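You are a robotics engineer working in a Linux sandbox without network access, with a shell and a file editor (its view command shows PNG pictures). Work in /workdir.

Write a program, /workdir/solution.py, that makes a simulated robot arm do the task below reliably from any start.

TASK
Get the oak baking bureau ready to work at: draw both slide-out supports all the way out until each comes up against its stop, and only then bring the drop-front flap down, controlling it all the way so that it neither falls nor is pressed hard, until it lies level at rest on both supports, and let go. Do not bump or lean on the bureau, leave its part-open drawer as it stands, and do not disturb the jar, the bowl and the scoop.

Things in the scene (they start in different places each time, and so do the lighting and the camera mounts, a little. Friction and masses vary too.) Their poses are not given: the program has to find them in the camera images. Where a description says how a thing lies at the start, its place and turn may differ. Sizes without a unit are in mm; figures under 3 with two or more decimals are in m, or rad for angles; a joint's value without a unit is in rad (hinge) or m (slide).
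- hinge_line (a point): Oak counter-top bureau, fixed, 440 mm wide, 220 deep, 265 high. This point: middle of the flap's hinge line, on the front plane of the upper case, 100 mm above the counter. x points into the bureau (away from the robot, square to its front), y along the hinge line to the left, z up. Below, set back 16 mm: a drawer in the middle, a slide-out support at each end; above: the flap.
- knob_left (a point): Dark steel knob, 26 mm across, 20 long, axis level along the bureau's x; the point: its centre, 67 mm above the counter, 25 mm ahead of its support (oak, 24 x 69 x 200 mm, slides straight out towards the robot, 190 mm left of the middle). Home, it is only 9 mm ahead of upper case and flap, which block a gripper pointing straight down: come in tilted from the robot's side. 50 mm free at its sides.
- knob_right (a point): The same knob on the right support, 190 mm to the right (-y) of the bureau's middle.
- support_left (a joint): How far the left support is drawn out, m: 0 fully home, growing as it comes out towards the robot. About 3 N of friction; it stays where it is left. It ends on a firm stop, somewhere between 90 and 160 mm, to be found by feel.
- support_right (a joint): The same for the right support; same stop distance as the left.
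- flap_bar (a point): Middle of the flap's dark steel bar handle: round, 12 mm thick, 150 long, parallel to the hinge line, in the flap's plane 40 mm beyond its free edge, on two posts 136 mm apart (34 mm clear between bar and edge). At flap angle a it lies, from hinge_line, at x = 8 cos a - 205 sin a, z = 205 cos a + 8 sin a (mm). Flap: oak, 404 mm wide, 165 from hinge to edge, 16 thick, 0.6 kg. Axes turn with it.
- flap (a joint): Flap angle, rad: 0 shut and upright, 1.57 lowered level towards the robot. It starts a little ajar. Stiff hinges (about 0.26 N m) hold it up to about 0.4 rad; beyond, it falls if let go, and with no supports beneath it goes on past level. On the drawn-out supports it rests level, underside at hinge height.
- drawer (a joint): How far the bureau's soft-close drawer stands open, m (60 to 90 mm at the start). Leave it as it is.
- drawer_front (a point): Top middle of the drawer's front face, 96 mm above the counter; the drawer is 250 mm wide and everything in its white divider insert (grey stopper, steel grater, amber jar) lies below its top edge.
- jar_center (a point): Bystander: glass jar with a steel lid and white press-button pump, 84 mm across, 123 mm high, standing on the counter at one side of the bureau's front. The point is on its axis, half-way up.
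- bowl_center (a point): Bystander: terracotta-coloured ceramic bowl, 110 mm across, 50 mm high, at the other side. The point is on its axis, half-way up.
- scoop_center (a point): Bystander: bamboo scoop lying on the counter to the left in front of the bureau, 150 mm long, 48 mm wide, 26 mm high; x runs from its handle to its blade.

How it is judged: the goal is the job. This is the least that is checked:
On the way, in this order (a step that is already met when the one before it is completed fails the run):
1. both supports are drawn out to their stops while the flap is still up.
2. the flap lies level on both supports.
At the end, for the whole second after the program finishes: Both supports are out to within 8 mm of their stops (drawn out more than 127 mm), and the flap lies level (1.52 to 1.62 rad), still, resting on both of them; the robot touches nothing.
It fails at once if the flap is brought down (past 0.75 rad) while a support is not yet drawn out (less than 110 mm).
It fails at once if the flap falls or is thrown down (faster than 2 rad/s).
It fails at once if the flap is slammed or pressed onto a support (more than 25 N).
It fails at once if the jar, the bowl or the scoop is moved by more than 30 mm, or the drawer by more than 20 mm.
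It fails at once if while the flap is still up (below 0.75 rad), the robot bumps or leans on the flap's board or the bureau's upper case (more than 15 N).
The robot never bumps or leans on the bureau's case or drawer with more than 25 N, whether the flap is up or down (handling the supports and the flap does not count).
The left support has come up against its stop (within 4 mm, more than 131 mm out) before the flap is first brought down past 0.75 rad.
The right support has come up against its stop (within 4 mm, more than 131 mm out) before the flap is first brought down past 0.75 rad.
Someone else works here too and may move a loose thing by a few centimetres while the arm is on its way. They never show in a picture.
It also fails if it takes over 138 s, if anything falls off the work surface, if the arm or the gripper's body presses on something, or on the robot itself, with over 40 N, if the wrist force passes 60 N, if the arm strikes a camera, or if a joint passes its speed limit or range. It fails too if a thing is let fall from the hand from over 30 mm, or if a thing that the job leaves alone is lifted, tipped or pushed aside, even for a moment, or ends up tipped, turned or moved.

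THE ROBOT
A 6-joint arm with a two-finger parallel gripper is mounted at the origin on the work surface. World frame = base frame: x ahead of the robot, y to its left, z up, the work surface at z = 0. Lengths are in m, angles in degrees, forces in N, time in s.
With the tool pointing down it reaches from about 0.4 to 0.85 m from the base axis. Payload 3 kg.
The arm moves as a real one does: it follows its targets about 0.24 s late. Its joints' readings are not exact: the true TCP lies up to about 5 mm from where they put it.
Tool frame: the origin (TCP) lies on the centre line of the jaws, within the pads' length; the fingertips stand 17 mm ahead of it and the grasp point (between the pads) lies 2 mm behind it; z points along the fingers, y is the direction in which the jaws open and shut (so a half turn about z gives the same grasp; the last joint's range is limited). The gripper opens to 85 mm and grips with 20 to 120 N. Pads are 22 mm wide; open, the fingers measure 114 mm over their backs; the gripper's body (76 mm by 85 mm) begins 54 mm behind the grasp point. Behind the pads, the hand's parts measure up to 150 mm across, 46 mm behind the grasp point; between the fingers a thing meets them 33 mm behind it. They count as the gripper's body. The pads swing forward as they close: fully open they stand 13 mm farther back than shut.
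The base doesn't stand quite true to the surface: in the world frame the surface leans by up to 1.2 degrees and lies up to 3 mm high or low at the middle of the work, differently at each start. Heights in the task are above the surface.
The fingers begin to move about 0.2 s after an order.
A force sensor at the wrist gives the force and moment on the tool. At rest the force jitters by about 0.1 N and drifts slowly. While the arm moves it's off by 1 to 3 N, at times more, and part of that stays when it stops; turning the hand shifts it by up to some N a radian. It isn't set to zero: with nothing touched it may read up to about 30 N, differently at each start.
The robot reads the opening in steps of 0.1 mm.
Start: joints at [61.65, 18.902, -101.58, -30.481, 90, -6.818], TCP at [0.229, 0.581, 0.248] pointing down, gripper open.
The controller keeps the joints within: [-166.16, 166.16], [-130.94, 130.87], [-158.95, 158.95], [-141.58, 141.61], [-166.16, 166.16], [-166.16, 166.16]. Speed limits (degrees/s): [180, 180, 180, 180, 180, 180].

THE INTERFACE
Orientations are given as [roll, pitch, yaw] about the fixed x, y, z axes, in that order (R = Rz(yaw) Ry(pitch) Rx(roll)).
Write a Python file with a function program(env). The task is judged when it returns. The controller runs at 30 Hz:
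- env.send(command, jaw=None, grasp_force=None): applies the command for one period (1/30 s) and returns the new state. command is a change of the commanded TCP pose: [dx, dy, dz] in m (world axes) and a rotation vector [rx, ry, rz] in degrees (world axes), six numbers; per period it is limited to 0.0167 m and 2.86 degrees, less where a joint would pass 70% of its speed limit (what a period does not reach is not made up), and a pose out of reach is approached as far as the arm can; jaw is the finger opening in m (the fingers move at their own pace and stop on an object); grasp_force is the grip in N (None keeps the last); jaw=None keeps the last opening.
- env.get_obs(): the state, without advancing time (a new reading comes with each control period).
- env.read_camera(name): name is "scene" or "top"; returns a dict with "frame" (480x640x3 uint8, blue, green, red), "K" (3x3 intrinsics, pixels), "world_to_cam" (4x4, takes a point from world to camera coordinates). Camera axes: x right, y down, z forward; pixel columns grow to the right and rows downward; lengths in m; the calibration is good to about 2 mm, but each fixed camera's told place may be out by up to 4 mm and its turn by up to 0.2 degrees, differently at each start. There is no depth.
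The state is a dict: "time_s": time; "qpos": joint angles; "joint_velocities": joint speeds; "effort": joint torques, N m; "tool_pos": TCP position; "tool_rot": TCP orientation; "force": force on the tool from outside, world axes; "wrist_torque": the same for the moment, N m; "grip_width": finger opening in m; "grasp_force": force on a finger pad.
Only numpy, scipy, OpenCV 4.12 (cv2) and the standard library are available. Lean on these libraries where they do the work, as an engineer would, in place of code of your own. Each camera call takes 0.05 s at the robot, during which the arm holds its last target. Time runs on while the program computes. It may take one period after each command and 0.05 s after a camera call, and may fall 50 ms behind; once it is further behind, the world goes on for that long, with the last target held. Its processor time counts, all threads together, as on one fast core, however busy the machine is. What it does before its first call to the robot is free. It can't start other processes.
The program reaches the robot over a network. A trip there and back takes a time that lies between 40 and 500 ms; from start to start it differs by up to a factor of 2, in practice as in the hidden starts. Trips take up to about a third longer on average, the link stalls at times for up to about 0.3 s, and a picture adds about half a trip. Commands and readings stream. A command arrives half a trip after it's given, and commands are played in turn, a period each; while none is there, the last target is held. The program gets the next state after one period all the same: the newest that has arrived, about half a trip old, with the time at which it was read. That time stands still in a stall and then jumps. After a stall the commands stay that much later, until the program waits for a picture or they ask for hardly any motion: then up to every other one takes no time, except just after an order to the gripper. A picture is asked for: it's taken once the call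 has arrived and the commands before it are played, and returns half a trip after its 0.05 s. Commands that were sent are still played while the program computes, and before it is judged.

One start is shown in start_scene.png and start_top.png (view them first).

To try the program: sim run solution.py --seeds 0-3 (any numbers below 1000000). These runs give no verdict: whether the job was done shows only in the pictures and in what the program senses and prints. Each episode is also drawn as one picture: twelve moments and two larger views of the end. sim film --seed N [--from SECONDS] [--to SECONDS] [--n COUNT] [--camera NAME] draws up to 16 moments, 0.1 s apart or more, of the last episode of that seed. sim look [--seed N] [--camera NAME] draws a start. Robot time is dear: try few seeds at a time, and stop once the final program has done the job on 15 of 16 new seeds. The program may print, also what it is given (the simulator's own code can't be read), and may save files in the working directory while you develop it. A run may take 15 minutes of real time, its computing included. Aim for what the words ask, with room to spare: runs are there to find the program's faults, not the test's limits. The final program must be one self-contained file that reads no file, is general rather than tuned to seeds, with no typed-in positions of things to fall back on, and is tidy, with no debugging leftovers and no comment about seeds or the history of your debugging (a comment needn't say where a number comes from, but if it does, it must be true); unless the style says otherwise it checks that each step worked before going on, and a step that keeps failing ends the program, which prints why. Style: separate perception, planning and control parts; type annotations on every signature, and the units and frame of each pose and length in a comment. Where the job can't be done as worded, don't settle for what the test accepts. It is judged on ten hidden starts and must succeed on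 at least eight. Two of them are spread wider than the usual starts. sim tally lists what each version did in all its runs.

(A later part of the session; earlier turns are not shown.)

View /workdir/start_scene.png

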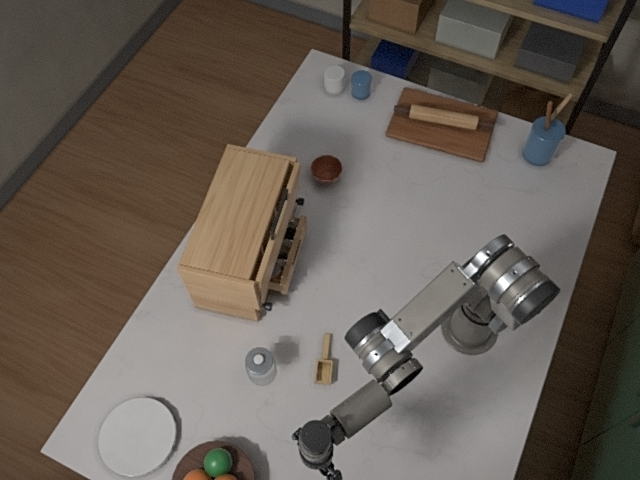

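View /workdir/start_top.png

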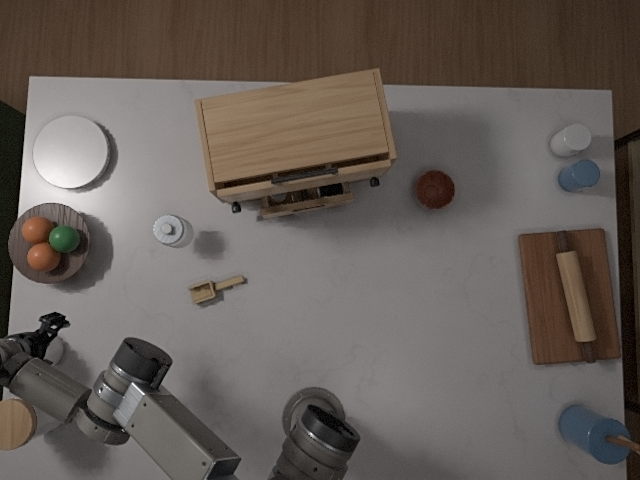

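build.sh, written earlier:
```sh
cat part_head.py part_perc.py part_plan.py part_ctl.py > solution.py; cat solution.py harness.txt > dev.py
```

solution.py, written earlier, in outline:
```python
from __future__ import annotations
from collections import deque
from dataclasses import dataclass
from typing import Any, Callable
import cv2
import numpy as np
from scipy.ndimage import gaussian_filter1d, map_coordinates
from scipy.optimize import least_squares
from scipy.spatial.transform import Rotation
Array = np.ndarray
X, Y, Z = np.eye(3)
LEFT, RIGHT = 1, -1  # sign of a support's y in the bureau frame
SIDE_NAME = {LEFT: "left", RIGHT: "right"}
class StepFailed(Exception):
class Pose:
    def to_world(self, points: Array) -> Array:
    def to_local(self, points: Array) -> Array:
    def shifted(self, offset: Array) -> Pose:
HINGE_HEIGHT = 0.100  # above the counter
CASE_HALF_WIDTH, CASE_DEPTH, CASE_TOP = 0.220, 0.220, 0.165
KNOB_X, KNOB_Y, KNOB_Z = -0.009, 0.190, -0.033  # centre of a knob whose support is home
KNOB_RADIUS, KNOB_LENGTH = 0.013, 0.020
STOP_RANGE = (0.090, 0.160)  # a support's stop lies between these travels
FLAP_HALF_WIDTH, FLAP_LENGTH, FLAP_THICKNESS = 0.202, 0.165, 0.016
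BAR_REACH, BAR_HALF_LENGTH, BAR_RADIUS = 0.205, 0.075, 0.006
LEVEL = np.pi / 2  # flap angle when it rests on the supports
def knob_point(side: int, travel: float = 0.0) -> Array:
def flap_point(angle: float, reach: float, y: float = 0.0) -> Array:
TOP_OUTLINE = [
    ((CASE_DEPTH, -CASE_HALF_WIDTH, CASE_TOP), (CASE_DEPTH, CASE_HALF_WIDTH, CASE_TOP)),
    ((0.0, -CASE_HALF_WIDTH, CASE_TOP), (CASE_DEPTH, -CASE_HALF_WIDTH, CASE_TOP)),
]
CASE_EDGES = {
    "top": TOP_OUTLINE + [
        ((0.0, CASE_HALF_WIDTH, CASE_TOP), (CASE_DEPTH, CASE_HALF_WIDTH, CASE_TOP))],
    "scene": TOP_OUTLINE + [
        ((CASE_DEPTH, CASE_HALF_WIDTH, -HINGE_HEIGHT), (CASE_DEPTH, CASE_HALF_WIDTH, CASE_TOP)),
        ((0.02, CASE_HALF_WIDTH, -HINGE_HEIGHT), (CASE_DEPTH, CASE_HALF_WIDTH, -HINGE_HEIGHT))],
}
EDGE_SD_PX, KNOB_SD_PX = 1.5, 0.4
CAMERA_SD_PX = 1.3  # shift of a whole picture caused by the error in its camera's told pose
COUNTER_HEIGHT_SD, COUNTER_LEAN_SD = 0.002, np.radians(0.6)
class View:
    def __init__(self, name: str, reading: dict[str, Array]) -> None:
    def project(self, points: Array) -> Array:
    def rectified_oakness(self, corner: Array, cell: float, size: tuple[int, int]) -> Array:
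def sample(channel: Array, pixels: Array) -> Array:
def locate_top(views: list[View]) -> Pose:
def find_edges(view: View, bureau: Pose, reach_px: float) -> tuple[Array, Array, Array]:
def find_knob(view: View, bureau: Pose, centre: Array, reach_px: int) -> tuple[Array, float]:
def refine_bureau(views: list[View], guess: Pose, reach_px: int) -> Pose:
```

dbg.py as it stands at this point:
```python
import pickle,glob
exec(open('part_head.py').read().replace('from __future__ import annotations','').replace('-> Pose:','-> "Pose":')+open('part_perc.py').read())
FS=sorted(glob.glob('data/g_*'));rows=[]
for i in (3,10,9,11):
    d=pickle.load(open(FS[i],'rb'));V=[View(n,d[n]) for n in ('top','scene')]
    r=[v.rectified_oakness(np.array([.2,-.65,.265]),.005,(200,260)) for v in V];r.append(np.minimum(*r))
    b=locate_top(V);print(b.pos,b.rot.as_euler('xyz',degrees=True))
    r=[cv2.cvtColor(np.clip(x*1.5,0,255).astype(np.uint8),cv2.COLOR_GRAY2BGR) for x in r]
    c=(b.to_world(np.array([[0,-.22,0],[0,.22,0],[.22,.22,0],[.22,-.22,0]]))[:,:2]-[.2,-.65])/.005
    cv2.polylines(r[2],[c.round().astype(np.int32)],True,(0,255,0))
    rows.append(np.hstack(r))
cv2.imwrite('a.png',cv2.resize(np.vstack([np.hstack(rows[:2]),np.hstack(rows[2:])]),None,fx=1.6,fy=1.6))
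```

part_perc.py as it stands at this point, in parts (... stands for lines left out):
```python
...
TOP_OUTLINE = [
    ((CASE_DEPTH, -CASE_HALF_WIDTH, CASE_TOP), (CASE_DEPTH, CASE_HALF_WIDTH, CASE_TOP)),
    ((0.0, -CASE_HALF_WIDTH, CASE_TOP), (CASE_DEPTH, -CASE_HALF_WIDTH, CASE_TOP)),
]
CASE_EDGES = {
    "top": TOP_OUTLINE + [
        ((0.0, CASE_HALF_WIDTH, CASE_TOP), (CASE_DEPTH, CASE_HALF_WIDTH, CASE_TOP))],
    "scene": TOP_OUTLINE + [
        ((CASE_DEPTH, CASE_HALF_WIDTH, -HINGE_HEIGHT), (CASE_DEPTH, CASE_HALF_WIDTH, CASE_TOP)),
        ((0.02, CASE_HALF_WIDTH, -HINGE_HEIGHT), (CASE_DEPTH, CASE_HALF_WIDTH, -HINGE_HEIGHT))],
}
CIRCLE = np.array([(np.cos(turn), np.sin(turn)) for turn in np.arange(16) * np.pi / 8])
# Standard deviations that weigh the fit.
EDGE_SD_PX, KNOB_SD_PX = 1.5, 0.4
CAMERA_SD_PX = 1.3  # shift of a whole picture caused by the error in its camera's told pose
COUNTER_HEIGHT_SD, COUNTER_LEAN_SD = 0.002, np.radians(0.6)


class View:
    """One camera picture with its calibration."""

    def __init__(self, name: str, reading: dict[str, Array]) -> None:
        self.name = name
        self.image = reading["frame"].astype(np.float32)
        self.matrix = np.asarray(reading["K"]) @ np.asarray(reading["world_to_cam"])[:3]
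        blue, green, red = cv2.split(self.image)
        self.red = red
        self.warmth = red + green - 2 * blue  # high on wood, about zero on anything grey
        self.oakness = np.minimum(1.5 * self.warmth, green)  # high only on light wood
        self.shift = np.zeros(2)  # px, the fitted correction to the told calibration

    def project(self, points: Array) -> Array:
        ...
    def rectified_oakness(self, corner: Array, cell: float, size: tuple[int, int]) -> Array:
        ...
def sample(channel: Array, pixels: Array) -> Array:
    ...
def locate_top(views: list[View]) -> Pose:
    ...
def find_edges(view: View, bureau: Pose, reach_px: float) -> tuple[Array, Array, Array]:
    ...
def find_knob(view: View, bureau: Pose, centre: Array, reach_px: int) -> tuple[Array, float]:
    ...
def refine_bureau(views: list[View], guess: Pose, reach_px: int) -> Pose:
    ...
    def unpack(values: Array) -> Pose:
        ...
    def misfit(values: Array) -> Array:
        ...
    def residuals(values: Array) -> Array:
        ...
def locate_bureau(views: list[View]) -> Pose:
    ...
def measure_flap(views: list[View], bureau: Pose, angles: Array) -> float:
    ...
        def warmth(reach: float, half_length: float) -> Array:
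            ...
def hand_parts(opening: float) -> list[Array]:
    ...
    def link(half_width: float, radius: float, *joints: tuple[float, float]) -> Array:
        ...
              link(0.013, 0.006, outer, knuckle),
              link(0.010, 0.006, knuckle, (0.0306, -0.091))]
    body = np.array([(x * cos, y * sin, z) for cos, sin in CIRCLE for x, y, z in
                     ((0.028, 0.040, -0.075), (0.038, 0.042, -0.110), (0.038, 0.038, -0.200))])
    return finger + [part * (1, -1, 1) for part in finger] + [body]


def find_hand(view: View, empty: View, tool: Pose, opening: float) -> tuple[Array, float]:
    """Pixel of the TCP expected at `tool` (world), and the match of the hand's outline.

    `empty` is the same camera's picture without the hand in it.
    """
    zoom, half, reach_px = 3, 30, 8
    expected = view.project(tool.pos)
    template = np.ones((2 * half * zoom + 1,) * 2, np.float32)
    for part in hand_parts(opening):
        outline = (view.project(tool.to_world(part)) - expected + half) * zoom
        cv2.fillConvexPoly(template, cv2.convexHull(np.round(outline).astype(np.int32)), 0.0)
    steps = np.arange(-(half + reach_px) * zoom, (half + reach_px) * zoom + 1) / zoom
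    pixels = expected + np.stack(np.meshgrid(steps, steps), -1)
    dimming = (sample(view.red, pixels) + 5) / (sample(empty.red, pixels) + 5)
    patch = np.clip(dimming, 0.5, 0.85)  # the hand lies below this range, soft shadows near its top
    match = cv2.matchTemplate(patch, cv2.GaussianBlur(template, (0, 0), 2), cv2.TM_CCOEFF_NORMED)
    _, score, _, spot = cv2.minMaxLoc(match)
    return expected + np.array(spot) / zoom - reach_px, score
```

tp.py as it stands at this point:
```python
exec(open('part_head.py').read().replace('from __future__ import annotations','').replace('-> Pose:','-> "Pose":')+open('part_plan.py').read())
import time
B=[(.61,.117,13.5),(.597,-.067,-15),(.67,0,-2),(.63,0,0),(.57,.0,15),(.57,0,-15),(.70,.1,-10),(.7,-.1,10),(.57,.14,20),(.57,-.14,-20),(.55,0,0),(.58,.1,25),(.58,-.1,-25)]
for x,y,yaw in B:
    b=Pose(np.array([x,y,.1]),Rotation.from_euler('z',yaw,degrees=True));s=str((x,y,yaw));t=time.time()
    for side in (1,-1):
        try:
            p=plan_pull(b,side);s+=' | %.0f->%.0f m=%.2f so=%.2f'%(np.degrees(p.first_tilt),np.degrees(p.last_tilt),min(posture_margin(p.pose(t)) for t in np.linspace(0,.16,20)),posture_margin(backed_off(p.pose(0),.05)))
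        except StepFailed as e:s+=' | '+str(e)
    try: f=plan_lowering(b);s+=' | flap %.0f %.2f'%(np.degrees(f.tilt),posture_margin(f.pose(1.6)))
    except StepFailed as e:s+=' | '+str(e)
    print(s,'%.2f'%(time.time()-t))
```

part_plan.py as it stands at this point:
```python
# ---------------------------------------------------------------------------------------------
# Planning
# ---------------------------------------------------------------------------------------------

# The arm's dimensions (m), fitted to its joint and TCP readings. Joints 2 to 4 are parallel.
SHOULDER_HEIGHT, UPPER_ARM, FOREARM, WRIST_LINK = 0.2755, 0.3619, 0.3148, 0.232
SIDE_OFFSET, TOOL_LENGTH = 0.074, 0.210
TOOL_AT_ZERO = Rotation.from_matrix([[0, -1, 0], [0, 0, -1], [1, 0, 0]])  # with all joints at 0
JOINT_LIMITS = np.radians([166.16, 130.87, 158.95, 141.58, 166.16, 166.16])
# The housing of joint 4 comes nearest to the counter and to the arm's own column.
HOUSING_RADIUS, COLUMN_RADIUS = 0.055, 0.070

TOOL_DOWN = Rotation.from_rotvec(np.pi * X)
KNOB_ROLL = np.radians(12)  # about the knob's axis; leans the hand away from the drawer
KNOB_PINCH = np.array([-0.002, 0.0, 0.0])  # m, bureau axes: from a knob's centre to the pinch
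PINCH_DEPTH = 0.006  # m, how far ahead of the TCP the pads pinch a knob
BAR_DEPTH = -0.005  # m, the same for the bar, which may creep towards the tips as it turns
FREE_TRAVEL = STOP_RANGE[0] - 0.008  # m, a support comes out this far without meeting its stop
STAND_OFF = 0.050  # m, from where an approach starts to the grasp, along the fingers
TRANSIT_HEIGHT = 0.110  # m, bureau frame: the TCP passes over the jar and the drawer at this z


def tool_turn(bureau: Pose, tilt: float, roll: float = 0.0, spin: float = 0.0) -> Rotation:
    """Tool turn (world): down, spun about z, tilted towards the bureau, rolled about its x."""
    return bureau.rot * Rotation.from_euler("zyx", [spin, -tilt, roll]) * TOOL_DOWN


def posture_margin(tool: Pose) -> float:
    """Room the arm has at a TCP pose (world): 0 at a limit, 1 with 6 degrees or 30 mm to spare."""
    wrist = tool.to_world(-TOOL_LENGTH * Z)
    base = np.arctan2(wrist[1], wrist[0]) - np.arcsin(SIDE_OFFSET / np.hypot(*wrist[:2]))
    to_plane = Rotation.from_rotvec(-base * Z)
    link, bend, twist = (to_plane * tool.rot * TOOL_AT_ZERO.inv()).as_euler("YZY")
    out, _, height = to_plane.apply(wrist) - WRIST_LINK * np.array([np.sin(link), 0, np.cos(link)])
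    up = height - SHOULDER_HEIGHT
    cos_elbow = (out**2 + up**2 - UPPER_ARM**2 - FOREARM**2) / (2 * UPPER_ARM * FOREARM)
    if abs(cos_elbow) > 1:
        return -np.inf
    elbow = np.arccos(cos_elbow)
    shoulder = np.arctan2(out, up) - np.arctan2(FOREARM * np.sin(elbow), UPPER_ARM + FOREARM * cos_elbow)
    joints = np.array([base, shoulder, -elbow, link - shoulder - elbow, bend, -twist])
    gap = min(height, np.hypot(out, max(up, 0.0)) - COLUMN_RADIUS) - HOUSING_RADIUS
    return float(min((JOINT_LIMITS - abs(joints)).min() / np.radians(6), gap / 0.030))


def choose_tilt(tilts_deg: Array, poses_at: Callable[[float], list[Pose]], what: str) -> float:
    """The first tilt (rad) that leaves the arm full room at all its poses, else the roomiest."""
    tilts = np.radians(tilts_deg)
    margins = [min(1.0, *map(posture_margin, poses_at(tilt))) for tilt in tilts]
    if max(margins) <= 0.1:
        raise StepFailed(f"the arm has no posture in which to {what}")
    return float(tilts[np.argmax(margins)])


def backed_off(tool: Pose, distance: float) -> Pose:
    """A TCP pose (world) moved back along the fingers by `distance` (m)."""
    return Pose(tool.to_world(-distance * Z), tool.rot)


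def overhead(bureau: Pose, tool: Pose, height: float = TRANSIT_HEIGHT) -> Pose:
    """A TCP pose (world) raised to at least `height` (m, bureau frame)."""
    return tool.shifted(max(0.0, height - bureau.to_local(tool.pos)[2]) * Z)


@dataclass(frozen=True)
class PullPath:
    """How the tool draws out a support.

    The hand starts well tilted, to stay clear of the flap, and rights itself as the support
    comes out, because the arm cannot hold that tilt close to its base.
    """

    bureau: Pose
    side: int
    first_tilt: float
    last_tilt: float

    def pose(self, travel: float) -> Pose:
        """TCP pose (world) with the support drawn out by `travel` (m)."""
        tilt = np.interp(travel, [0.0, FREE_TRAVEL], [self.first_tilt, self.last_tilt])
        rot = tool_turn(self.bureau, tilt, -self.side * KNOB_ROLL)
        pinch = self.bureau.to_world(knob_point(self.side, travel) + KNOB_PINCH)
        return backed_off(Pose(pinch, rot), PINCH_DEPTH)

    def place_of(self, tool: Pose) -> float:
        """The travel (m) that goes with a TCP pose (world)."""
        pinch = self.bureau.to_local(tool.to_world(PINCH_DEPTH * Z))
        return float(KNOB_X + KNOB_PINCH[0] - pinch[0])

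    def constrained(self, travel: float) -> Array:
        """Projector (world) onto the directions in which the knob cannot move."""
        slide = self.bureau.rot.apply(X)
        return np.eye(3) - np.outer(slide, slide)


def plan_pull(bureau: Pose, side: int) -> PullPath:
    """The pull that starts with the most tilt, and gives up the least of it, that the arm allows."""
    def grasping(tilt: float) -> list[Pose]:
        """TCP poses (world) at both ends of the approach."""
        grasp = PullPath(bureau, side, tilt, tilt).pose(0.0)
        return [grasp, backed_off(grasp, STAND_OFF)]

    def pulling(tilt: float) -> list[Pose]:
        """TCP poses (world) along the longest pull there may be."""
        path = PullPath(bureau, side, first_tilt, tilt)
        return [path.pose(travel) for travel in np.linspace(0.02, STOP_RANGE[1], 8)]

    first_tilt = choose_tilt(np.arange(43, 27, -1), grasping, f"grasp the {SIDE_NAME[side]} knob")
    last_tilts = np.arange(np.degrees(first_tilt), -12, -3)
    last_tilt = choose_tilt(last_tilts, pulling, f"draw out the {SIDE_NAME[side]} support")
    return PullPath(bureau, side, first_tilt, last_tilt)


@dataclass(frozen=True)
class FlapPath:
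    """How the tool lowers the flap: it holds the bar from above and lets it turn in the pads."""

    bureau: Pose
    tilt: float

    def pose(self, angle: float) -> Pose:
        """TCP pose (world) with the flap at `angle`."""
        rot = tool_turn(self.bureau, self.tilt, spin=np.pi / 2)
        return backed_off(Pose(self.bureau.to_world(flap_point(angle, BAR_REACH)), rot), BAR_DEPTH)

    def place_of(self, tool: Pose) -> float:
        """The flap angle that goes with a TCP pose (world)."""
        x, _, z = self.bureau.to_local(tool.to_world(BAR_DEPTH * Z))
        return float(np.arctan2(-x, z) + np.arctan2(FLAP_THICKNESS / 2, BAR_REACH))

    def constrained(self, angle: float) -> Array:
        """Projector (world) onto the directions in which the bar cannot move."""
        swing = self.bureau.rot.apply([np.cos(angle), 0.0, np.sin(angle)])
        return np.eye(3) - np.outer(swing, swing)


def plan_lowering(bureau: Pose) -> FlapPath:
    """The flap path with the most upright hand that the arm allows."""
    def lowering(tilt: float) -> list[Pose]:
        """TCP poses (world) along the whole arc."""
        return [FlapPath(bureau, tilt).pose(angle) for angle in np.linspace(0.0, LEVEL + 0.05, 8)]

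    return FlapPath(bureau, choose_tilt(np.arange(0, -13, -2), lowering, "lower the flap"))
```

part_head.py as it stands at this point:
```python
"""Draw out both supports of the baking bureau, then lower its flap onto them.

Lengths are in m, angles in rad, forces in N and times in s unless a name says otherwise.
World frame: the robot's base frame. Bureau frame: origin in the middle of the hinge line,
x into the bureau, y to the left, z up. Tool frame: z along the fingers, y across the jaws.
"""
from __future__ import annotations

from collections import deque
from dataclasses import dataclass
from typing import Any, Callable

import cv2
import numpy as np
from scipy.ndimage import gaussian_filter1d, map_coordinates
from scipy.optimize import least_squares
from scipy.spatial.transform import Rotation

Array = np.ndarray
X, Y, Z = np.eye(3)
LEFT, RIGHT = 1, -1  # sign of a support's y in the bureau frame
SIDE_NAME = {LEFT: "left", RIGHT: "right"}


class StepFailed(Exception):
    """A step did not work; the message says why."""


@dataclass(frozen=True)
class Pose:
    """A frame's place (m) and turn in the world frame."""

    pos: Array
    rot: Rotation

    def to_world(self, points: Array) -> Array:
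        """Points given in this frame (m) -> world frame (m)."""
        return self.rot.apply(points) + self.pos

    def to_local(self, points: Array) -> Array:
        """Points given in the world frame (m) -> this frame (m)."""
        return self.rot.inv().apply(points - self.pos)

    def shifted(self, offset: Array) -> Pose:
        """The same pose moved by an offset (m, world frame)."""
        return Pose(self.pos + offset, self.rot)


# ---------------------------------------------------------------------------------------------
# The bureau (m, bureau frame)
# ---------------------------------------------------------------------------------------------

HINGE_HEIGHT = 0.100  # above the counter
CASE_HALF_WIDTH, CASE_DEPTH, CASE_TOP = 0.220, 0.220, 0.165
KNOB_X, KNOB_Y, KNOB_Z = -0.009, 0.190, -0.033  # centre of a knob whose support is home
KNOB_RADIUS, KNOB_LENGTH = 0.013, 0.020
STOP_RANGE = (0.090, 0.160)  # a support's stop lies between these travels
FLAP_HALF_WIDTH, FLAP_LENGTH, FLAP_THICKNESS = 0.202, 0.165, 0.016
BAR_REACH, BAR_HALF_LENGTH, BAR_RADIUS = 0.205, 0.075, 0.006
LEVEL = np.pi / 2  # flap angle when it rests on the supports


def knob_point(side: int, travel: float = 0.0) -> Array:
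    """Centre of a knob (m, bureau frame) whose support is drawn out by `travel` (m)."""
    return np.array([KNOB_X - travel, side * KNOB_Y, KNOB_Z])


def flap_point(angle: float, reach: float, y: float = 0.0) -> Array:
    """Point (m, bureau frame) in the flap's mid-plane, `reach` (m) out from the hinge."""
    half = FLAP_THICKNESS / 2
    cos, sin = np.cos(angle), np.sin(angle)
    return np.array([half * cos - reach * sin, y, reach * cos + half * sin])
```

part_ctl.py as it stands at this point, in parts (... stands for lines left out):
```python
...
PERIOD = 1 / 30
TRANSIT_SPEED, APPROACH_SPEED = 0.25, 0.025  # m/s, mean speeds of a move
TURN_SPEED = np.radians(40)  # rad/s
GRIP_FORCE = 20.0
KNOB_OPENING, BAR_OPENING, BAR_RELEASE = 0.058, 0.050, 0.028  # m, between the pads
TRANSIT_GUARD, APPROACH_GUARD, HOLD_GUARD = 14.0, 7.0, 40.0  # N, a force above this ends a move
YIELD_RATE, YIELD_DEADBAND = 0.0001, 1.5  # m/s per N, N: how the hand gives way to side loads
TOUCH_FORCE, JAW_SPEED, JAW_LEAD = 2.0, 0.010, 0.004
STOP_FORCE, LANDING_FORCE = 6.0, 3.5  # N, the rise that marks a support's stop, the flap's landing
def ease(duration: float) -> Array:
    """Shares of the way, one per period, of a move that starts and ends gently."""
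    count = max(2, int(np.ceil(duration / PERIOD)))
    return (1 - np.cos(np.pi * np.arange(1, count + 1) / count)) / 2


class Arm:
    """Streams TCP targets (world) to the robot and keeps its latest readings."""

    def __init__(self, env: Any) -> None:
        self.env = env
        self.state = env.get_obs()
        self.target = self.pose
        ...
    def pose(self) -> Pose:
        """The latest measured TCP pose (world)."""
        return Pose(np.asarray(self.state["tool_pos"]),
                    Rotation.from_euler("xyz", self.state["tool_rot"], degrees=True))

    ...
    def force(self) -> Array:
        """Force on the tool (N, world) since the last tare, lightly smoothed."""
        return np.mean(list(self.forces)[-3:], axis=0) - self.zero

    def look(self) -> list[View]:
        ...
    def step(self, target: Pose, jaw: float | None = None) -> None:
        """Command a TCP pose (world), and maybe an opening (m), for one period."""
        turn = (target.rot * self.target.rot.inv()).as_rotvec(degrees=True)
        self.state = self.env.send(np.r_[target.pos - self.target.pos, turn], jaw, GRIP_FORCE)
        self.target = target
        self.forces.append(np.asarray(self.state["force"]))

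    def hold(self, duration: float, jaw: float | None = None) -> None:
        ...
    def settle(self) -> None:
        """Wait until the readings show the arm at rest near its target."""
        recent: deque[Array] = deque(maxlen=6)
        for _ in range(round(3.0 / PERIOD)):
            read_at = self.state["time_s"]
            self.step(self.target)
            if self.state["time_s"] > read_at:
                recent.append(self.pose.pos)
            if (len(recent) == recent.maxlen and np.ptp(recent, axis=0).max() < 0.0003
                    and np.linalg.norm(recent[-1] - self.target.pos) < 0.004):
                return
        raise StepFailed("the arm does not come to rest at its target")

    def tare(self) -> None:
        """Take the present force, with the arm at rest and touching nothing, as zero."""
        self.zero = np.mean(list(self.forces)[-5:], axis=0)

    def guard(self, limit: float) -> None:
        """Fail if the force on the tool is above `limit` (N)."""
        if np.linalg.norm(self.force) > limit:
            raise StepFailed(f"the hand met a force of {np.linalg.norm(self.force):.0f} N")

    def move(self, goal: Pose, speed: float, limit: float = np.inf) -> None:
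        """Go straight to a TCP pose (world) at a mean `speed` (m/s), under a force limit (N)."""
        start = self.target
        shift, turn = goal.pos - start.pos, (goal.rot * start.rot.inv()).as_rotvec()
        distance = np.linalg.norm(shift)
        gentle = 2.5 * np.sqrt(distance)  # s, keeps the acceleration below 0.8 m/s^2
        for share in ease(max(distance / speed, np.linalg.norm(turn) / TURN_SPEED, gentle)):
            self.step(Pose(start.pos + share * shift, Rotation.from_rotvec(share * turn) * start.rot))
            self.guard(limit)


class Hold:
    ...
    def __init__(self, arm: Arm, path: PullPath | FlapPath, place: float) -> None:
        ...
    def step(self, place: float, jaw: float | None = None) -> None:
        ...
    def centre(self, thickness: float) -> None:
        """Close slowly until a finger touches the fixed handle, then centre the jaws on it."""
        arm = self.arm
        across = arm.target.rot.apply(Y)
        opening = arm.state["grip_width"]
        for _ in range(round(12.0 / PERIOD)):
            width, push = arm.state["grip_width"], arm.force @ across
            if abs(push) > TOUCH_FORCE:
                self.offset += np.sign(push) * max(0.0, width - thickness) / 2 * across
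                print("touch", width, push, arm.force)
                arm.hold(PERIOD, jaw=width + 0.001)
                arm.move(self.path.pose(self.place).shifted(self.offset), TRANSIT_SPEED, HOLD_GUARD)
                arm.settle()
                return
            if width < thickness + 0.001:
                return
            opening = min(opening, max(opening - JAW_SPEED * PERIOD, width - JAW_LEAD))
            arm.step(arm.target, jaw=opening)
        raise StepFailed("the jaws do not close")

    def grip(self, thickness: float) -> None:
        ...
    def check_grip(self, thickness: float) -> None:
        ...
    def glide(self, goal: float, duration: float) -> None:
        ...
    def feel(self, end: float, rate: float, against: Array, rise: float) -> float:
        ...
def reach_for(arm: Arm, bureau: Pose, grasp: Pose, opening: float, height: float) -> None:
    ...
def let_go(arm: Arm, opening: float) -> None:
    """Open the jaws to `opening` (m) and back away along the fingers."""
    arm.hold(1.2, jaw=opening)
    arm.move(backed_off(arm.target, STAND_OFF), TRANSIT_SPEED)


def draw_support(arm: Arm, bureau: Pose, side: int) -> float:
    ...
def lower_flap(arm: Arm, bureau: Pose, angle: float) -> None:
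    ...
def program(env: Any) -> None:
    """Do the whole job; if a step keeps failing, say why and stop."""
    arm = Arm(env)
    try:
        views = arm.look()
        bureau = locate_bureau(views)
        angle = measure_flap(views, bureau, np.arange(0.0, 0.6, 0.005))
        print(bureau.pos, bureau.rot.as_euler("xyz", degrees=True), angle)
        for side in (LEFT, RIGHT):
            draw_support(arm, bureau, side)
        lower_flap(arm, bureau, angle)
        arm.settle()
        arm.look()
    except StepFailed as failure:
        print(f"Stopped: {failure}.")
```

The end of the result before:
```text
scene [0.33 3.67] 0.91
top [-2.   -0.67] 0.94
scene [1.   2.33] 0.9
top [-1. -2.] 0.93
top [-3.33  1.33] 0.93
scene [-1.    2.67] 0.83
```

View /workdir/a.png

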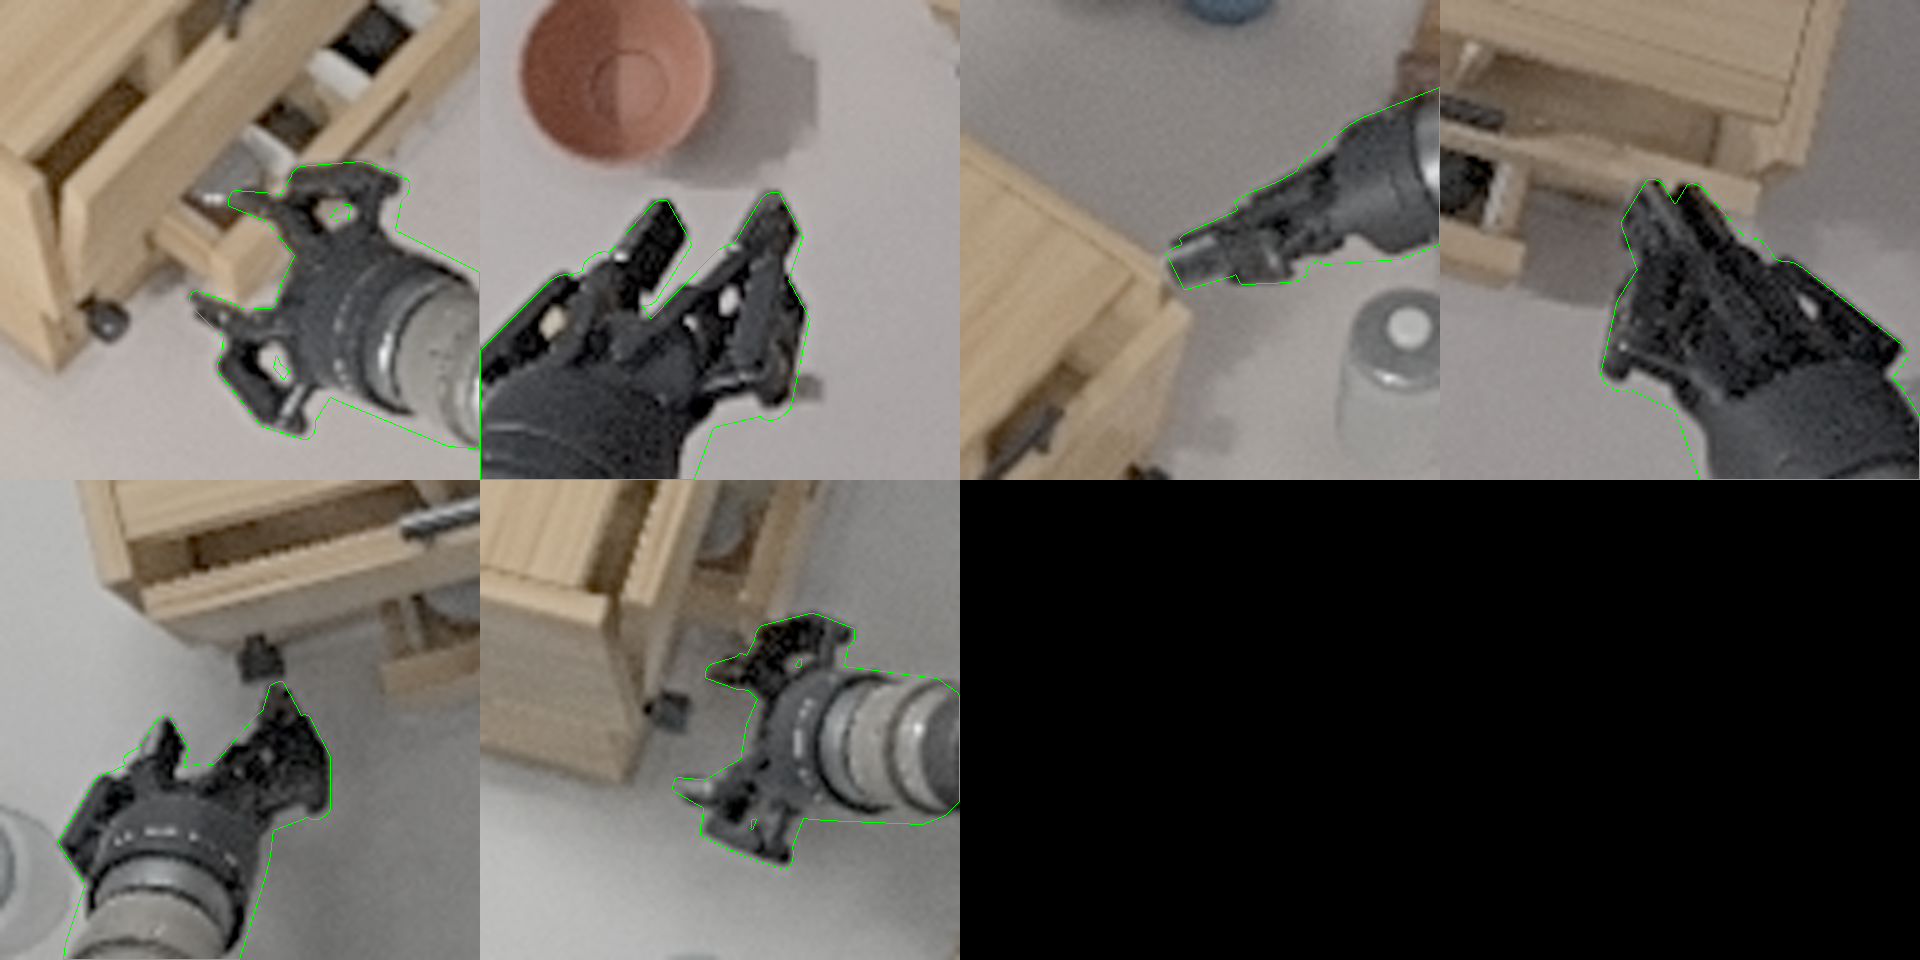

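```bash
cd /workdir; python3 - <<'E'
s=open('part_perc.py').read()
s=s.rstrip('\n')+'''


def measure_hand_error(views: list[View], tool: Pose, opening: float) -> Array:
    """Where the views show the TCP, less where the joints put it, at `tool` (m, world)."""
    sightings = [(view, *find_hand(view, tool, opening)) for view in views]
    sightings = [(view, pixel) for view, pixel, score in sightings if score > 0.65]
    if not sightings:
        raise StepFailed("the hand is not in the pictures")

    def residuals(error: Array) -> Array:
        """Pixel misfits, then the error (m, world) itself, in standard deviations."""
        misfits = [(view.project(tool.pos + error) - pixel) / HAND_SD_PX for view, pixel in sightings]
        return np.r_[np.ravel(misfits), error / HAND_ERROR_SD]

    return least_squares(residuals, np.zeros(3), x_scale=0.001).x


def measure_travel(views: list[View], bureau: Pose, side: int) -> float:
    """How far a support is drawn out (m): the travel at which the views show its knob best."""
    travels = np.arange(0.0, STOP_RANGE[1] + 0.005, 0.002)
    scores = [np.mean([find_knob(view, bureau, knob_point(side, travel), 1)[1] for view in views])
              for travel in travels]
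    best = int(np.argmax(gaussian_filter1d(scores, 1.5, mode="nearest")))
    if scores[best] < 0.45:
        raise StepFailed(f"the {SIDE_NAME[side]} knob is not in the pictures")
    return float(travels[best])


'''
s=s.replace('''def find_hand(view: View, empty: View, tool: Pose, opening: float) -> tuple[Array, float]:
    """Pixel of the TCP expected at `tool` (world), and the match of the hand's outline.

    `empty` is the same camera's picture without the hand in it.
    """
''','''def find_hand(view: View, tool: Pose, opening: float) -> tuple[Array, float]:
    """Pixel of the TCP expected at `tool` (world), jaws at `opening` (m), and the outline's match."""
''').replace("sample(empty.red, pixels)","sample(view.first_red, pixels)")
s=s.replace('''    """One camera picture with its calibration."""

    def __init__(self, name: str, reading: dict[str, Array]) -> None:''','''    """A camera picture with its calibration; `first` is the one taken before the arm moved."""

    def __init__(self, name: str, reading: dict[str, Array], first: View | None = None) -> None:''')
s=s.replace("""        self.red = red
""","""        self.red = red
        self.first_red = first.red if first else red
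""").replace("self.shift = np.zeros(2)  # px, the fitted correction to the told calibration","self.shift = first.shift if first else np.zeros(2)  # px, fitted calibration error")
s=s.replace("EDGE_SD_PX, KNOB_SD_PX = 1.5, 0.4","EDGE_SD_PX, KNOB_SD_PX, HAND_SD_PX = 1.5, 0.4, 0.5")
s=s.replace("np.radians(0.6)\n","np.radians(0.6)\nHAND_ERROR_SD = np.array([0.006, 0.006, 0.003])  # m, world\n")
open('part_perc.py','w').write(s)

s=open('part_plan.py').read()
s=s.replace("KNOB_PINCH = np.array([-0.002,","KNOB_PINCH = np.array([-0.003,").replace("PINCH_DEPTH = 0.006","PINCH_DEPTH = 0.004")
s=s.replace("TRANSIT_HEIGHT = 0.110  # m, bureau frame: the TCP passes over the jar and the drawer at this z\n",
"LANE_X, LANE_Z = -0.14, 0.12  # m, bureau frame: a line clear of the raised flap and above the jar\n")
a=s.index("def overhead(");b=s.index("@dataclass(frozen=True)\nclass PullPath")
s=s[:a]+'''def route_by_lane(bureau: Pose, start: Pose, goal: Pose) -> list[Pose]:
    """TCP poses (world) that lead to `goal` along the lane in front of the bureau, hand upright."""
    join, leave = np.clip(bureau.to_local(np.array([start.pos, goal.pos]))[:, 1], -KNOB_Y, KNOB_Y)
    turn_offs = [join, leave] if abs(join - leave) > 0.05 else [leave]
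    upright = tool_turn(bureau, 0.0)
    return [Pose(bureau.to_world(np.array([LANE_X, y, LANE_Z])), upright) for y in turn_offs] + [goal]


def route_from_above(start: Pose, goal: Pose) -> list[Pose]:
    """TCP poses (world) that rise to the height of `goal`, then go across to it."""
    return [start.shifted((goal.pos[2] - start.pos[2]) * Z), goal]


'''+s[b:]
a=s.index("    def constrained(self, travel");b=s.index("def plan_pull")
s=s[:a]+'''    def rigid_axis(self, travel: float) -> Array:
        """Unit vector (world) along which the knob can neither move nor slip in the pads."""
        return self.pose(travel).rot.apply(Y)

    def forward(self, travel: float) -> Array:
        """Unit vector (world) along which the knob moves."""
        return self.bureau.rot.apply(-X)


'''+s[b:]
a=s.index("    def constrained(self, angle");b=s.index("def plan_lowering")
s=s[:a]+'''    def rigid_axis(self, angle: float) -> Array:
        """Unit vector (world) from the hinge to the bar, along which the bar cannot move."""
        return self.bureau.rot.apply([-np.sin(angle), 0.0, np.cos(angle)])

    def forward(self, angle: float) -> Array:
        """Unit vector (world) along which the bar moves."""
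        return self.bureau.rot.apply([-np.cos(angle), 0.0, -np.sin(angle)])


'''+s[b:]
s=s.replace('''        """TCP poses (world) along the longest pull there may be."""
        path = PullPath(bureau, side, first_tilt, tilt)
        return [path.pose(travel) for travel in np.linspace(0.02, STOP_RANGE[1], 8)]
''','''        """TCP poses (world) along the longest pull there may be, and on leaving the knob."""
        path = PullPath(bureau, side, first_tilt, tilt)
        poses = [path.pose(travel) for travel in np.linspace(0.02, STOP_RANGE[1], 8)]
        return poses + [backed_off(poses[-1], STAND_OFF)]
''')
open('part_plan.py','w').write(s)
s=open('part_head.py').read()
s=s.replace("import dataclass\n","import dataclass, replace\n")
open('part_head.py','w').write(s)
E
cat > part_ctl.py <<'E'
# ---------------------------------------------------------------------------------------------
# Control
#
# The arm is stiff and its readings come late, so force feedback alone cannot keep a contact
# gentle. The handles are therefore only pinched: the pads slip before a force grows large.
# ---------------------------------------------------------------------------------------------

PERIOD = 1 / 30
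RESPONSE_TIME = 1.1  # s, within which an order to the jaws shows in the readings
TRANSIT_SPEED, APPROACH_SPEED = 0.25, 0.025  # m/s, mean speeds of a move
TURN_SPEED = np.radians(35)  # rad/s, likewise
PULL_SPEED, LOWER_SPEED = 0.022, 0.13  # m/s and rad/s, mean speeds where no contact is due
STOP_SEEK_SPEED, LANDING_SPEED = 0.006, 0.012  # m/s and rad/s, while feeling for the contact
STOP_SEEK_LEAD, LANDING_LEAD = 0.012, 0.09  # m and rad, how far before the contact feeling starts
KNOB_OPENING, BAR_OPENING, BAR_RELEASE = 0.048, 0.050, 0.028  # m, between the pads
JAW_SPEED, JAW_LEAD = 0.010, 0.003  # m/s, and m that the order may run ahead of the reading
GRIP_LIMIT, KNOB_PINCH_FORCE, BAR_PINCH_FORCE = 20.0, 8.0, 6.0  # N on a pad
PINCH_STIFFNESS = 12000.0  # N on a pad per m that the opening is ordered narrower
APPROACH_GUARD, HOLD_GUARD = 7.0, 40.0  # N, a force above this ends the step
TOUCH_FORCE, STOP_FORCE, LANDING_FORCE = 1.8, 4.5, 3.5  # N, the rise that marks each contact
YIELD_RATE, YIELD_DEADBAND = 0.0001, 1.5  # m/s per N, and N: how the hand gives way to a side load
TRAVEL_TOLERANCE, LEVEL_TOLERANCE = 0.008, 0.08  # m and rad, for checks against the pictures
ATTEMPTS = 3


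def ease(duration: float) -> Array:
    """Shares of the way, one per period, of a move that starts and ends gently."""
    count = max(2, int(np.ceil(duration / PERIOD)))
    return (1 - np.cos(np.pi * np.arange(1, count + 1) / count)) / 2


class Arm:
    """Streams TCP targets (world) to the robot and keeps its latest readings."""

    def __init__(self, env: Any) -> None:
        self.env = env
        self.state = env.get_obs()
        self.home = self.target = self.pose  # at home the arm hides nothing from the cameras
        self.forces = deque([np.asarray(self.state["force"])], maxlen=6)  # N, world, newest last
        self.zero = self.forces[-1]
        self.first_views = [View(name, env.read_camera(name)) for name in CASE_EDGES]

    @property
    def pose(self) -> Pose:
        """The latest measured TCP pose (world)."""
        return Pose(np.asarray(self.state["tool_pos"]),
                    Rotation.from_euler("xyz", self.state["tool_rot"], degrees=True))

    @property
    def force(self) -> Array:
        """Force on the tool (N, world) since the last tare, lightly smoothed."""
        return np.mean(list(self.forces)[-2:], axis=0) - self.zero

    @property
    def opening(self) -> float:
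        """The latest measured opening of the jaws (m)."""
        return float(self.state["grip_width"])

    def look(self) -> list[View]:
        """A new picture from each camera."""
        return [View(first.name, self.env.read_camera(first.name), first) for first in self.first_views]

    def step(self, target: Pose, jaw: float | None = None) -> None:
        """Command a TCP pose (world), and maybe an opening (m), for one period."""
        turn = (target.rot * self.target.rot.inv()).as_rotvec(degrees=True)
        self.state = self.env.send(np.r_[target.pos - self.target.pos, turn], jaw, GRIP_LIMIT)
        self.target = target
        self.forces.append(np.asarray(self.state["force"]))

    def wait(self, duration: float, jaw: float | None = None) -> None:
        """Keep the target for `duration` (s), maybe with a new opening (m)."""
        for _ in range(round(duration / PERIOD)):
            self.step(self.target, jaw)

    def settle(self) -> None:
        """Wait until the readings show the arm at rest near its target."""
        recent: deque[Array] = deque(maxlen=6)
        for _ in range(round(4.0 / PERIOD)):
            read_at = self.state["time_s"]
            self.step(self.target)
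            if self.state["time_s"] > read_at:
                recent.append(self.pose.pos)
            if (len(recent) == recent.maxlen and np.ptp(recent, axis=0).max() < 0.0003
                    and np.linalg.norm(recent[-1] - self.target.pos) < 0.004):
                return
        raise StepFailed("the arm does not come to rest at its target")

    def tare(self) -> None:
        """Take the present force, with the arm at rest and touching nothing, as zero."""
        self.zero = np.mean(self.forces, axis=0)

    def guard(self, limit: float) -> None:
        """Fail if the force on the tool is above `limit` (N)."""
        if np.linalg.norm(self.force) > limit:
            raise StepFailed(f"the hand met a force of {np.linalg.norm(self.force):.0f} N")

    def move(self, goal: Pose, speed: float = TRANSIT_SPEED, limit: float = np.inf) -> None:
        """Go straight to a TCP pose (world) at a mean `speed` (m/s), under a force limit (N)."""
        start = self.target
        shift, turn = goal.pos - start.pos, (goal.rot * start.rot.inv()).as_rotvec()
        distance = np.linalg.norm(shift)
        gentle = 2.5 * np.sqrt(distance)  # s, keeps the acceleration below 0.8 m/s^2
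        for share in ease(max(distance / speed, np.linalg.norm(turn) / TURN_SPEED, gentle)):
            self.step(Pose(start.pos + share * shift, Rotation.from_rotvec(share * turn) * start.rot))
            self.guard(limit)

    def follow(self, route: list[Pose]) -> None:
        """Go through TCP poses (world) in free space and come to rest at the last."""
        for pose in route:
            self.move(pose)
        self.settle()

    def approach(self, grasp: Pose) -> None:
        """Bring the open jaws slowly to a TCP pose (world); fail on touching anything."""
        self.tare()
        self.move(grasp, APPROACH_SPEED, APPROACH_GUARD)
        self.settle()
        self.guard(APPROACH_GUARD)
        self.tare()

    def let_go(self, opening: float) -> None:
        """Open the jaws to `opening` (m) and back away along the fingers."""
        for _ in range(round(3.0 / PERIOD)):
            self.step(self.target, opening)
            if self.opening > opening - 0.002:
                self.move(backed_off(self.target, STAND_OFF))
                return
        raise StepFailed("the jaws do not open")


class Hold:
    """Takes a handle along its path, giving way where the path and the mechanism disagree.

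    A place on the path is a support's travel (m) or the flap's angle (rad).
    """

    def __init__(self, arm: Arm, path: PullPath | FlapPath, place: float, thickness: float) -> None:
        self.arm, self.path, self.place = arm, path, place
        self.thickness = thickness  # m, of the handle
        self.offset = np.zeros(3)  # m, world: how far the hand has given way

    def step(self, place: float, jaw: float | None = None) -> None:
        """Command one period at `place`, maybe with a new opening (m)."""
        axis = self.path.rigid_axis(place)
        load = self.arm.force @ axis
        self.offset += YIELD_RATE * PERIOD * (load - np.clip(load, -YIELD_DEADBAND, YIELD_DEADBAND)) * axis
        self.place = place
        self.arm.step(self.path.pose(place).shifted(self.offset), jaw)
        self.arm.guard(HOLD_GUARD)

    def centre(self) -> None:
        """Close slowly until a finger touches the handle, then centre the jaws on it."""
        arm, order = self.arm, self.arm.opening
        across = arm.target.rot.apply(Y)
        for _ in range(round(12.0 / PERIOD)):
            push, play = arm.force @ across, arm.opening - self.thickness
            if play < 0.0008:
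                return
            if abs(push) > TOUCH_FORCE:
                print("touch", play / 2 * np.sign(push))
                self.offset += np.sign(push) * play / 2 * across
                arm.step(arm.target, arm.opening + 0.001)
                arm.follow([self.path.pose(self.place).shifted(self.offset)])
                return
            order = min(order, max(order - JAW_SPEED * PERIOD, arm.opening - JAW_LEAD, self.thickness))
            arm.step(arm.target, order)
        raise StepFailed("the jaws do not close")

    def pinch(self, force: float) -> None:
        """Close on the handle until each pad presses with about `force` (N)."""
        order = self.thickness - force / PINCH_STIFFNESS
        for opening in np.arange(self.arm.opening, order, -2 * JAW_SPEED * PERIOD):
            self.step(self.place, opening)
        for _ in range(5):
            for _ in range(round(RESPONSE_TIME / PERIOD)):
                self.step(self.place, order)
            excess = self.arm.state["grasp_force"] - force
            print("pinch", order, self.arm.opening, self.arm.state["grasp_force"], self.arm.force)
            if abs(excess) < 0.2 * force:
                return
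            order += excess / PINCH_STIFFNESS
        raise StepFailed("the jaws do not get hold of the handle")

    def check_held(self) -> None:
        """Fail unless the pads still press on the handle."""
        if self.arm.state["grasp_force"] < 1.0:
            raise StepFailed("the handle has slipped from the pads")

    def glide(self, goal: float, speed: float) -> None:
        """Go on to the place `goal`, if it lies ahead, at a mean `speed` (places per s)."""
        start = self.place
        if goal > start:
            for share in ease((goal - start) / speed):
                self.step(start + share * (goal - start))
        self.check_held()

    def feel(self, end: float, speed: float, rise: float) -> float:
        """Creep on until the resistance has risen by `rise` (N) and stays; returns that place."""
        resistances: deque[float] = deque(maxlen=round(3.0 / PERIOD))

        def resistance() -> float:
            """Force (N) against the way the handle moves."""
            return -self.arm.force @ self.path.forward(self.place)

        while self.place < end:
            self.step(self.place + speed * PERIOD)
            resistances.append(resistance())
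            usual = np.median(resistances)
            if resistance() > usual + rise:
                met_at = self.path.place_of(self.arm.pose.shifted(-self.offset))
                for _ in range(round(0.4 / PERIOD)):
                    self.step(self.place)
                print("felt", met_at, usual, resistance(), self.arm.state["grasp_force"], self.offset)
                if resistance() > usual + rise / 2:
                    return met_at
        raise StepFailed("the handle met no resistance where it should")


# ---------------------------------------------------------------------------------------------
# The job
# ---------------------------------------------------------------------------------------------

class Job:
    """The steps of the job, each checked before the next begins."""

    def __init__(self, env: Any) -> None:
        self.arm = Arm(env)
        self.bureau = locate_bureau(self.arm.first_views)
        self.views = self.arm.first_views  # the latest pictures taken from home
        self.hand_errors: list[Array] = []  # m, world: TCP as seen less TCP as read
        self.stops: dict[int, float] = {}  # m, the travel at which each support's stop was felt

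    def survey(self) -> None:
        """Take the arm home and look at the bureau."""
        self.arm.follow(route_by_lane(self.bureau, self.arm.target, self.arm.home))
        self.views = self.arm.look()

    def draw_support(self, side: int, travel: float) -> None:
        """Draw a support that stands `travel` (m) out to its stop, and let go."""
        arm, path = self.arm, plan_pull(self.bureau, side)
        arm.step(arm.target, KNOB_OPENING)
        arm.follow(route_by_lane(self.bureau, arm.target, backed_off(path.pose(travel), STAND_OFF)))
        error = measure_hand_error(arm.look(), arm.pose, arm.opening)
        print("hand", error * 1000, np.degrees([path.first_tilt, path.last_tilt]))
        self.hand_errors.append(error)
        path = replace(path, bureau=self.bureau.shifted(-error))
        try:
            arm.move(backed_off(path.pose(travel), STAND_OFF - 0.01))
            arm.approach(path.pose(travel))
            hold = Hold(arm, path, travel, 2 * KNOB_RADIUS)
            hold.centre()
            hold.pinch(KNOB_PINCH_FORCE)
            hold.glide(max([FREE_TRAVEL] + [stop - STOP_SEEK_LEAD for stop in self.stops.values()]), PULL_SPEED)
            stop = hold.feel(STOP_RANGE[1] + 0.012, STOP_SEEK_SPEED, STOP_FORCE)
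        finally:
            arm.let_go(KNOB_OPENING)
        self.stops[side] = stop
        print(f"The {SIDE_NAME[side]} support met its stop {stop * 1000:.0f} mm out.")

    def draw_supports(self) -> None:
        """Draw out both supports until feel and pictures agree that they are at their stops."""
        pending = {LEFT: 0.0, RIGHT: 0.0}  # m, the travel of each support still to be drawn
        for _ in range(ATTEMPTS):
            for side, travel in pending.items():
                try:
                    self.draw_support(side, travel)
                except StepFailed as failure:
                    print(f"The {SIDE_NAME[side]} support was not drawn out: {failure}.")
            self.survey()
            seen = {side: measure_travel(self.views, self.bureau, side) for side in (LEFT, RIGHT)}
            print("seen", seen)
            furthest = max(*seen.values(), *self.stops.values(), STOP_RANGE[0])
            pending = {side: travel for side, travel in seen.items()
                       if side not in self.stops or travel < furthest - TRAVEL_TOLERANCE}
            if not pending:
                return
        raise StepFailed("the supports are not both at their stops, so the flap stays up")

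    def take_bar(self) -> Hold:
        """Pinch the bar of the raised flap."""
        arm = self.arm
        path = plan_lowering(self.bureau.shifted(-np.mean(self.hand_errors, axis=0)))
        for _ in range(ATTEMPTS):
            angle = measure_flap(self.views, self.bureau, np.arange(0.0, 0.6, 0.005))
            print("flap", angle)
            stand_off = backed_off(path.pose(angle), STAND_OFF)
            arm.step(arm.target, BAR_OPENING)
            arm.follow(route_from_above(arm.target, stand_off))
            try:
                arm.approach(path.pose(angle))
                hold = Hold(arm, path, angle, 2 * BAR_RADIUS)
                hold.pinch(BAR_PINCH_FORCE)
                return hold
            except StepFailed as failure:
                print(f"The bar was not grasped: {failure}.")
            arm.let_go(BAR_OPENING)
            arm.follow(route_from_above(arm.home, stand_off)[::-1] + [arm.home])
            self.views = arm.look()
        raise StepFailed("the flap's bar could not be grasped")

    def lower_flap(self) -> None:
        """Lower the flap onto the supports; the bar is let go only once they are felt."""
        hold = self.take_bar()
        hold.glide(LEVEL - LANDING_LEAD, LOWER_SPEED)
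        hold.feel(LEVEL + 0.07, LANDING_SPEED, LANDING_FORCE)
        self.arm.let_go(BAR_RELEASE)
        self.survey()
        angle = measure_flap(self.views, self.bureau, np.arange(0.0, 2.0, 0.005))
        if abs(angle - LEVEL) > LEVEL_TOLERANCE:
            raise StepFailed(f"the pictures show the flap at {angle:.2f} rad, not level")
        print(f"The flap rests on the supports; the pictures show it at {angle:.2f} rad.")


def program(env: Any) -> None:
    """Do the whole job; if a step keeps failing, say why and stop."""
    try:
        job = Job(env)
        job.draw_supports()
        job.lower_flap()
    except StepFailed as failure:
        print(f"Stopped: {failure}.")
E
sh build.sh; cat > tp.py <<'E'
from solution import *
B=[(.61,.117,13.5),(.597,-.067,-15),(.67,0,-2),(.63,0,0),(.57,.0,15),(.57,0,-15),(.70,.1,-10),(.7,-.1,10),(.57,.14,20),(.57,-.14,-20),(.55,0,0),(.58,.1,25),(.58,-.1,-25)]
home=Pose(np.array([.229,.581,.248]),Rotation.from_euler('xyz',[180,0,68.5],degrees=True))
def rm(s,route):
    m=9
    for g in route:
        for t in np.linspace(0,1,12): m=min(m,posture_margin(Pose(s.pos+t*(g.pos-s.pos),Rotation.from_rotvec(t*(g.rot*s.rot.inv()).as_rotvec())*s.rot)))
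        s=g
    return round(m,1)
for x,y,yaw in B:
    b=Pose(np.array([x,y,.1]),Rotation.from_euler('z',yaw,degrees=True));s=str((x,y,yaw));cur=home
    for side in (1,-1):
        p=plan_pull(b,side);s+=' | %.0f->%.0f m=%.2f route %s'%(np.degrees(p.first_tilt),np.degrees(p.last_tilt),min(posture_margin(p.pose(t)) for t in np.linspace(0,.16,20)),rm(cur,route_by_lane(b,cur,backed_off(p.pose(0),.05))))
        cur=backed_off(p.pose(.15),.05)
    f=plan_lowering(b);e=backed_off(f.pose(1.57),.05);s+=' home %s | flap %.0f %.2f %s %s'%(rm(cur,route_by_lane(b,cur,home)),np.degrees(f.tilt),posture_margin(f.pose(1.6)),rm(home,route_from_above(home,backed_off(f.pose(.1),.05))),rm(e,route_by_lane(b,e,home)))
    print(s)
E
python3 tp.py
```

```text
(0.61, 0.117, 13.5) | 39->24 m=1.18 route 1.8 | 43->37 m=1.02 route 1.8 home 1.5 | flap 0 1.48 9 2.0
(0.597, -0.067, -15) | 42->36 m=1.05 route 2.4 | 38->11 m=1.16 route 1.1 home 1.3 | flap -2 1.22 7.8 1.9
(0.67, 0, -2) | 40->34 m=1.11 route 2.4 | 42->33 m=1.14 route 2.0 home 2.4 | flap 0 2.96 8.8 3.4
(0.63, 0, 0) | 40->28 m=1.07 route 2.2 | 43->34 m=1.14 route 2.3 home 1.5 | flap 0 1.74 8.4 2.3
(0.57, 0.0, 15) | 28->-5 m=1.17 route 1.5 | 43->43 m=2.44 route 2.0 home 2.1 | flap -8 1.29 8.5 2.2
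(0.57, 0, -15) | 43->40 m=1.27 route 2.6 | 31->-5 m=1.08 route 1.3 home 2.3 | flap -6 1.06 8.2 2.0
(0.7, 0.1, -10) | 43->43 m=1.22 route 2.5 | 39->24 m=1.04 route 1.8 home 1.7 | flap 0 4.55 9 4.9
(0.7, -0.1, 10) | 37->22 m=1.17 route 2.0 | 43->43 m=2.07 route 2.1 home 4.7 | flap 0 4.55 8.4 4.9
(0.57, 0.14, 20) | 35->11 m=1.31 route 1.3 | 43->34 m=1.71 route 1.4 home 1.3 | flap -6 1.32 9 2.2
(0.57, -0.14, -20) | 41->32 m=1.02 route 2.2 | 39->9 m=1.12 route 1.0 home 1.7 | flap -4 1.04 7.3 1.9
(0.55, 0, 0) | 37->10 m=1.03 route 1.0 | 41->11 m=1.06 route 1.2 home 1.6 | flap -12 1.17 8.6 2.3
(0.58, 0.1, 25) | 30->-0 m=1.01 route 1.3 | 43->43 m=2.35 route 1.6 home 2.6 | flap -2 1.05 8.8 1.7
(0.58, -0.1, -25) | 43->43 m=1.25 route 2.6 | 32->-1 m=1.20 route 1.4 home 2.0 | flap -2 1.06 7.4 1.8
```

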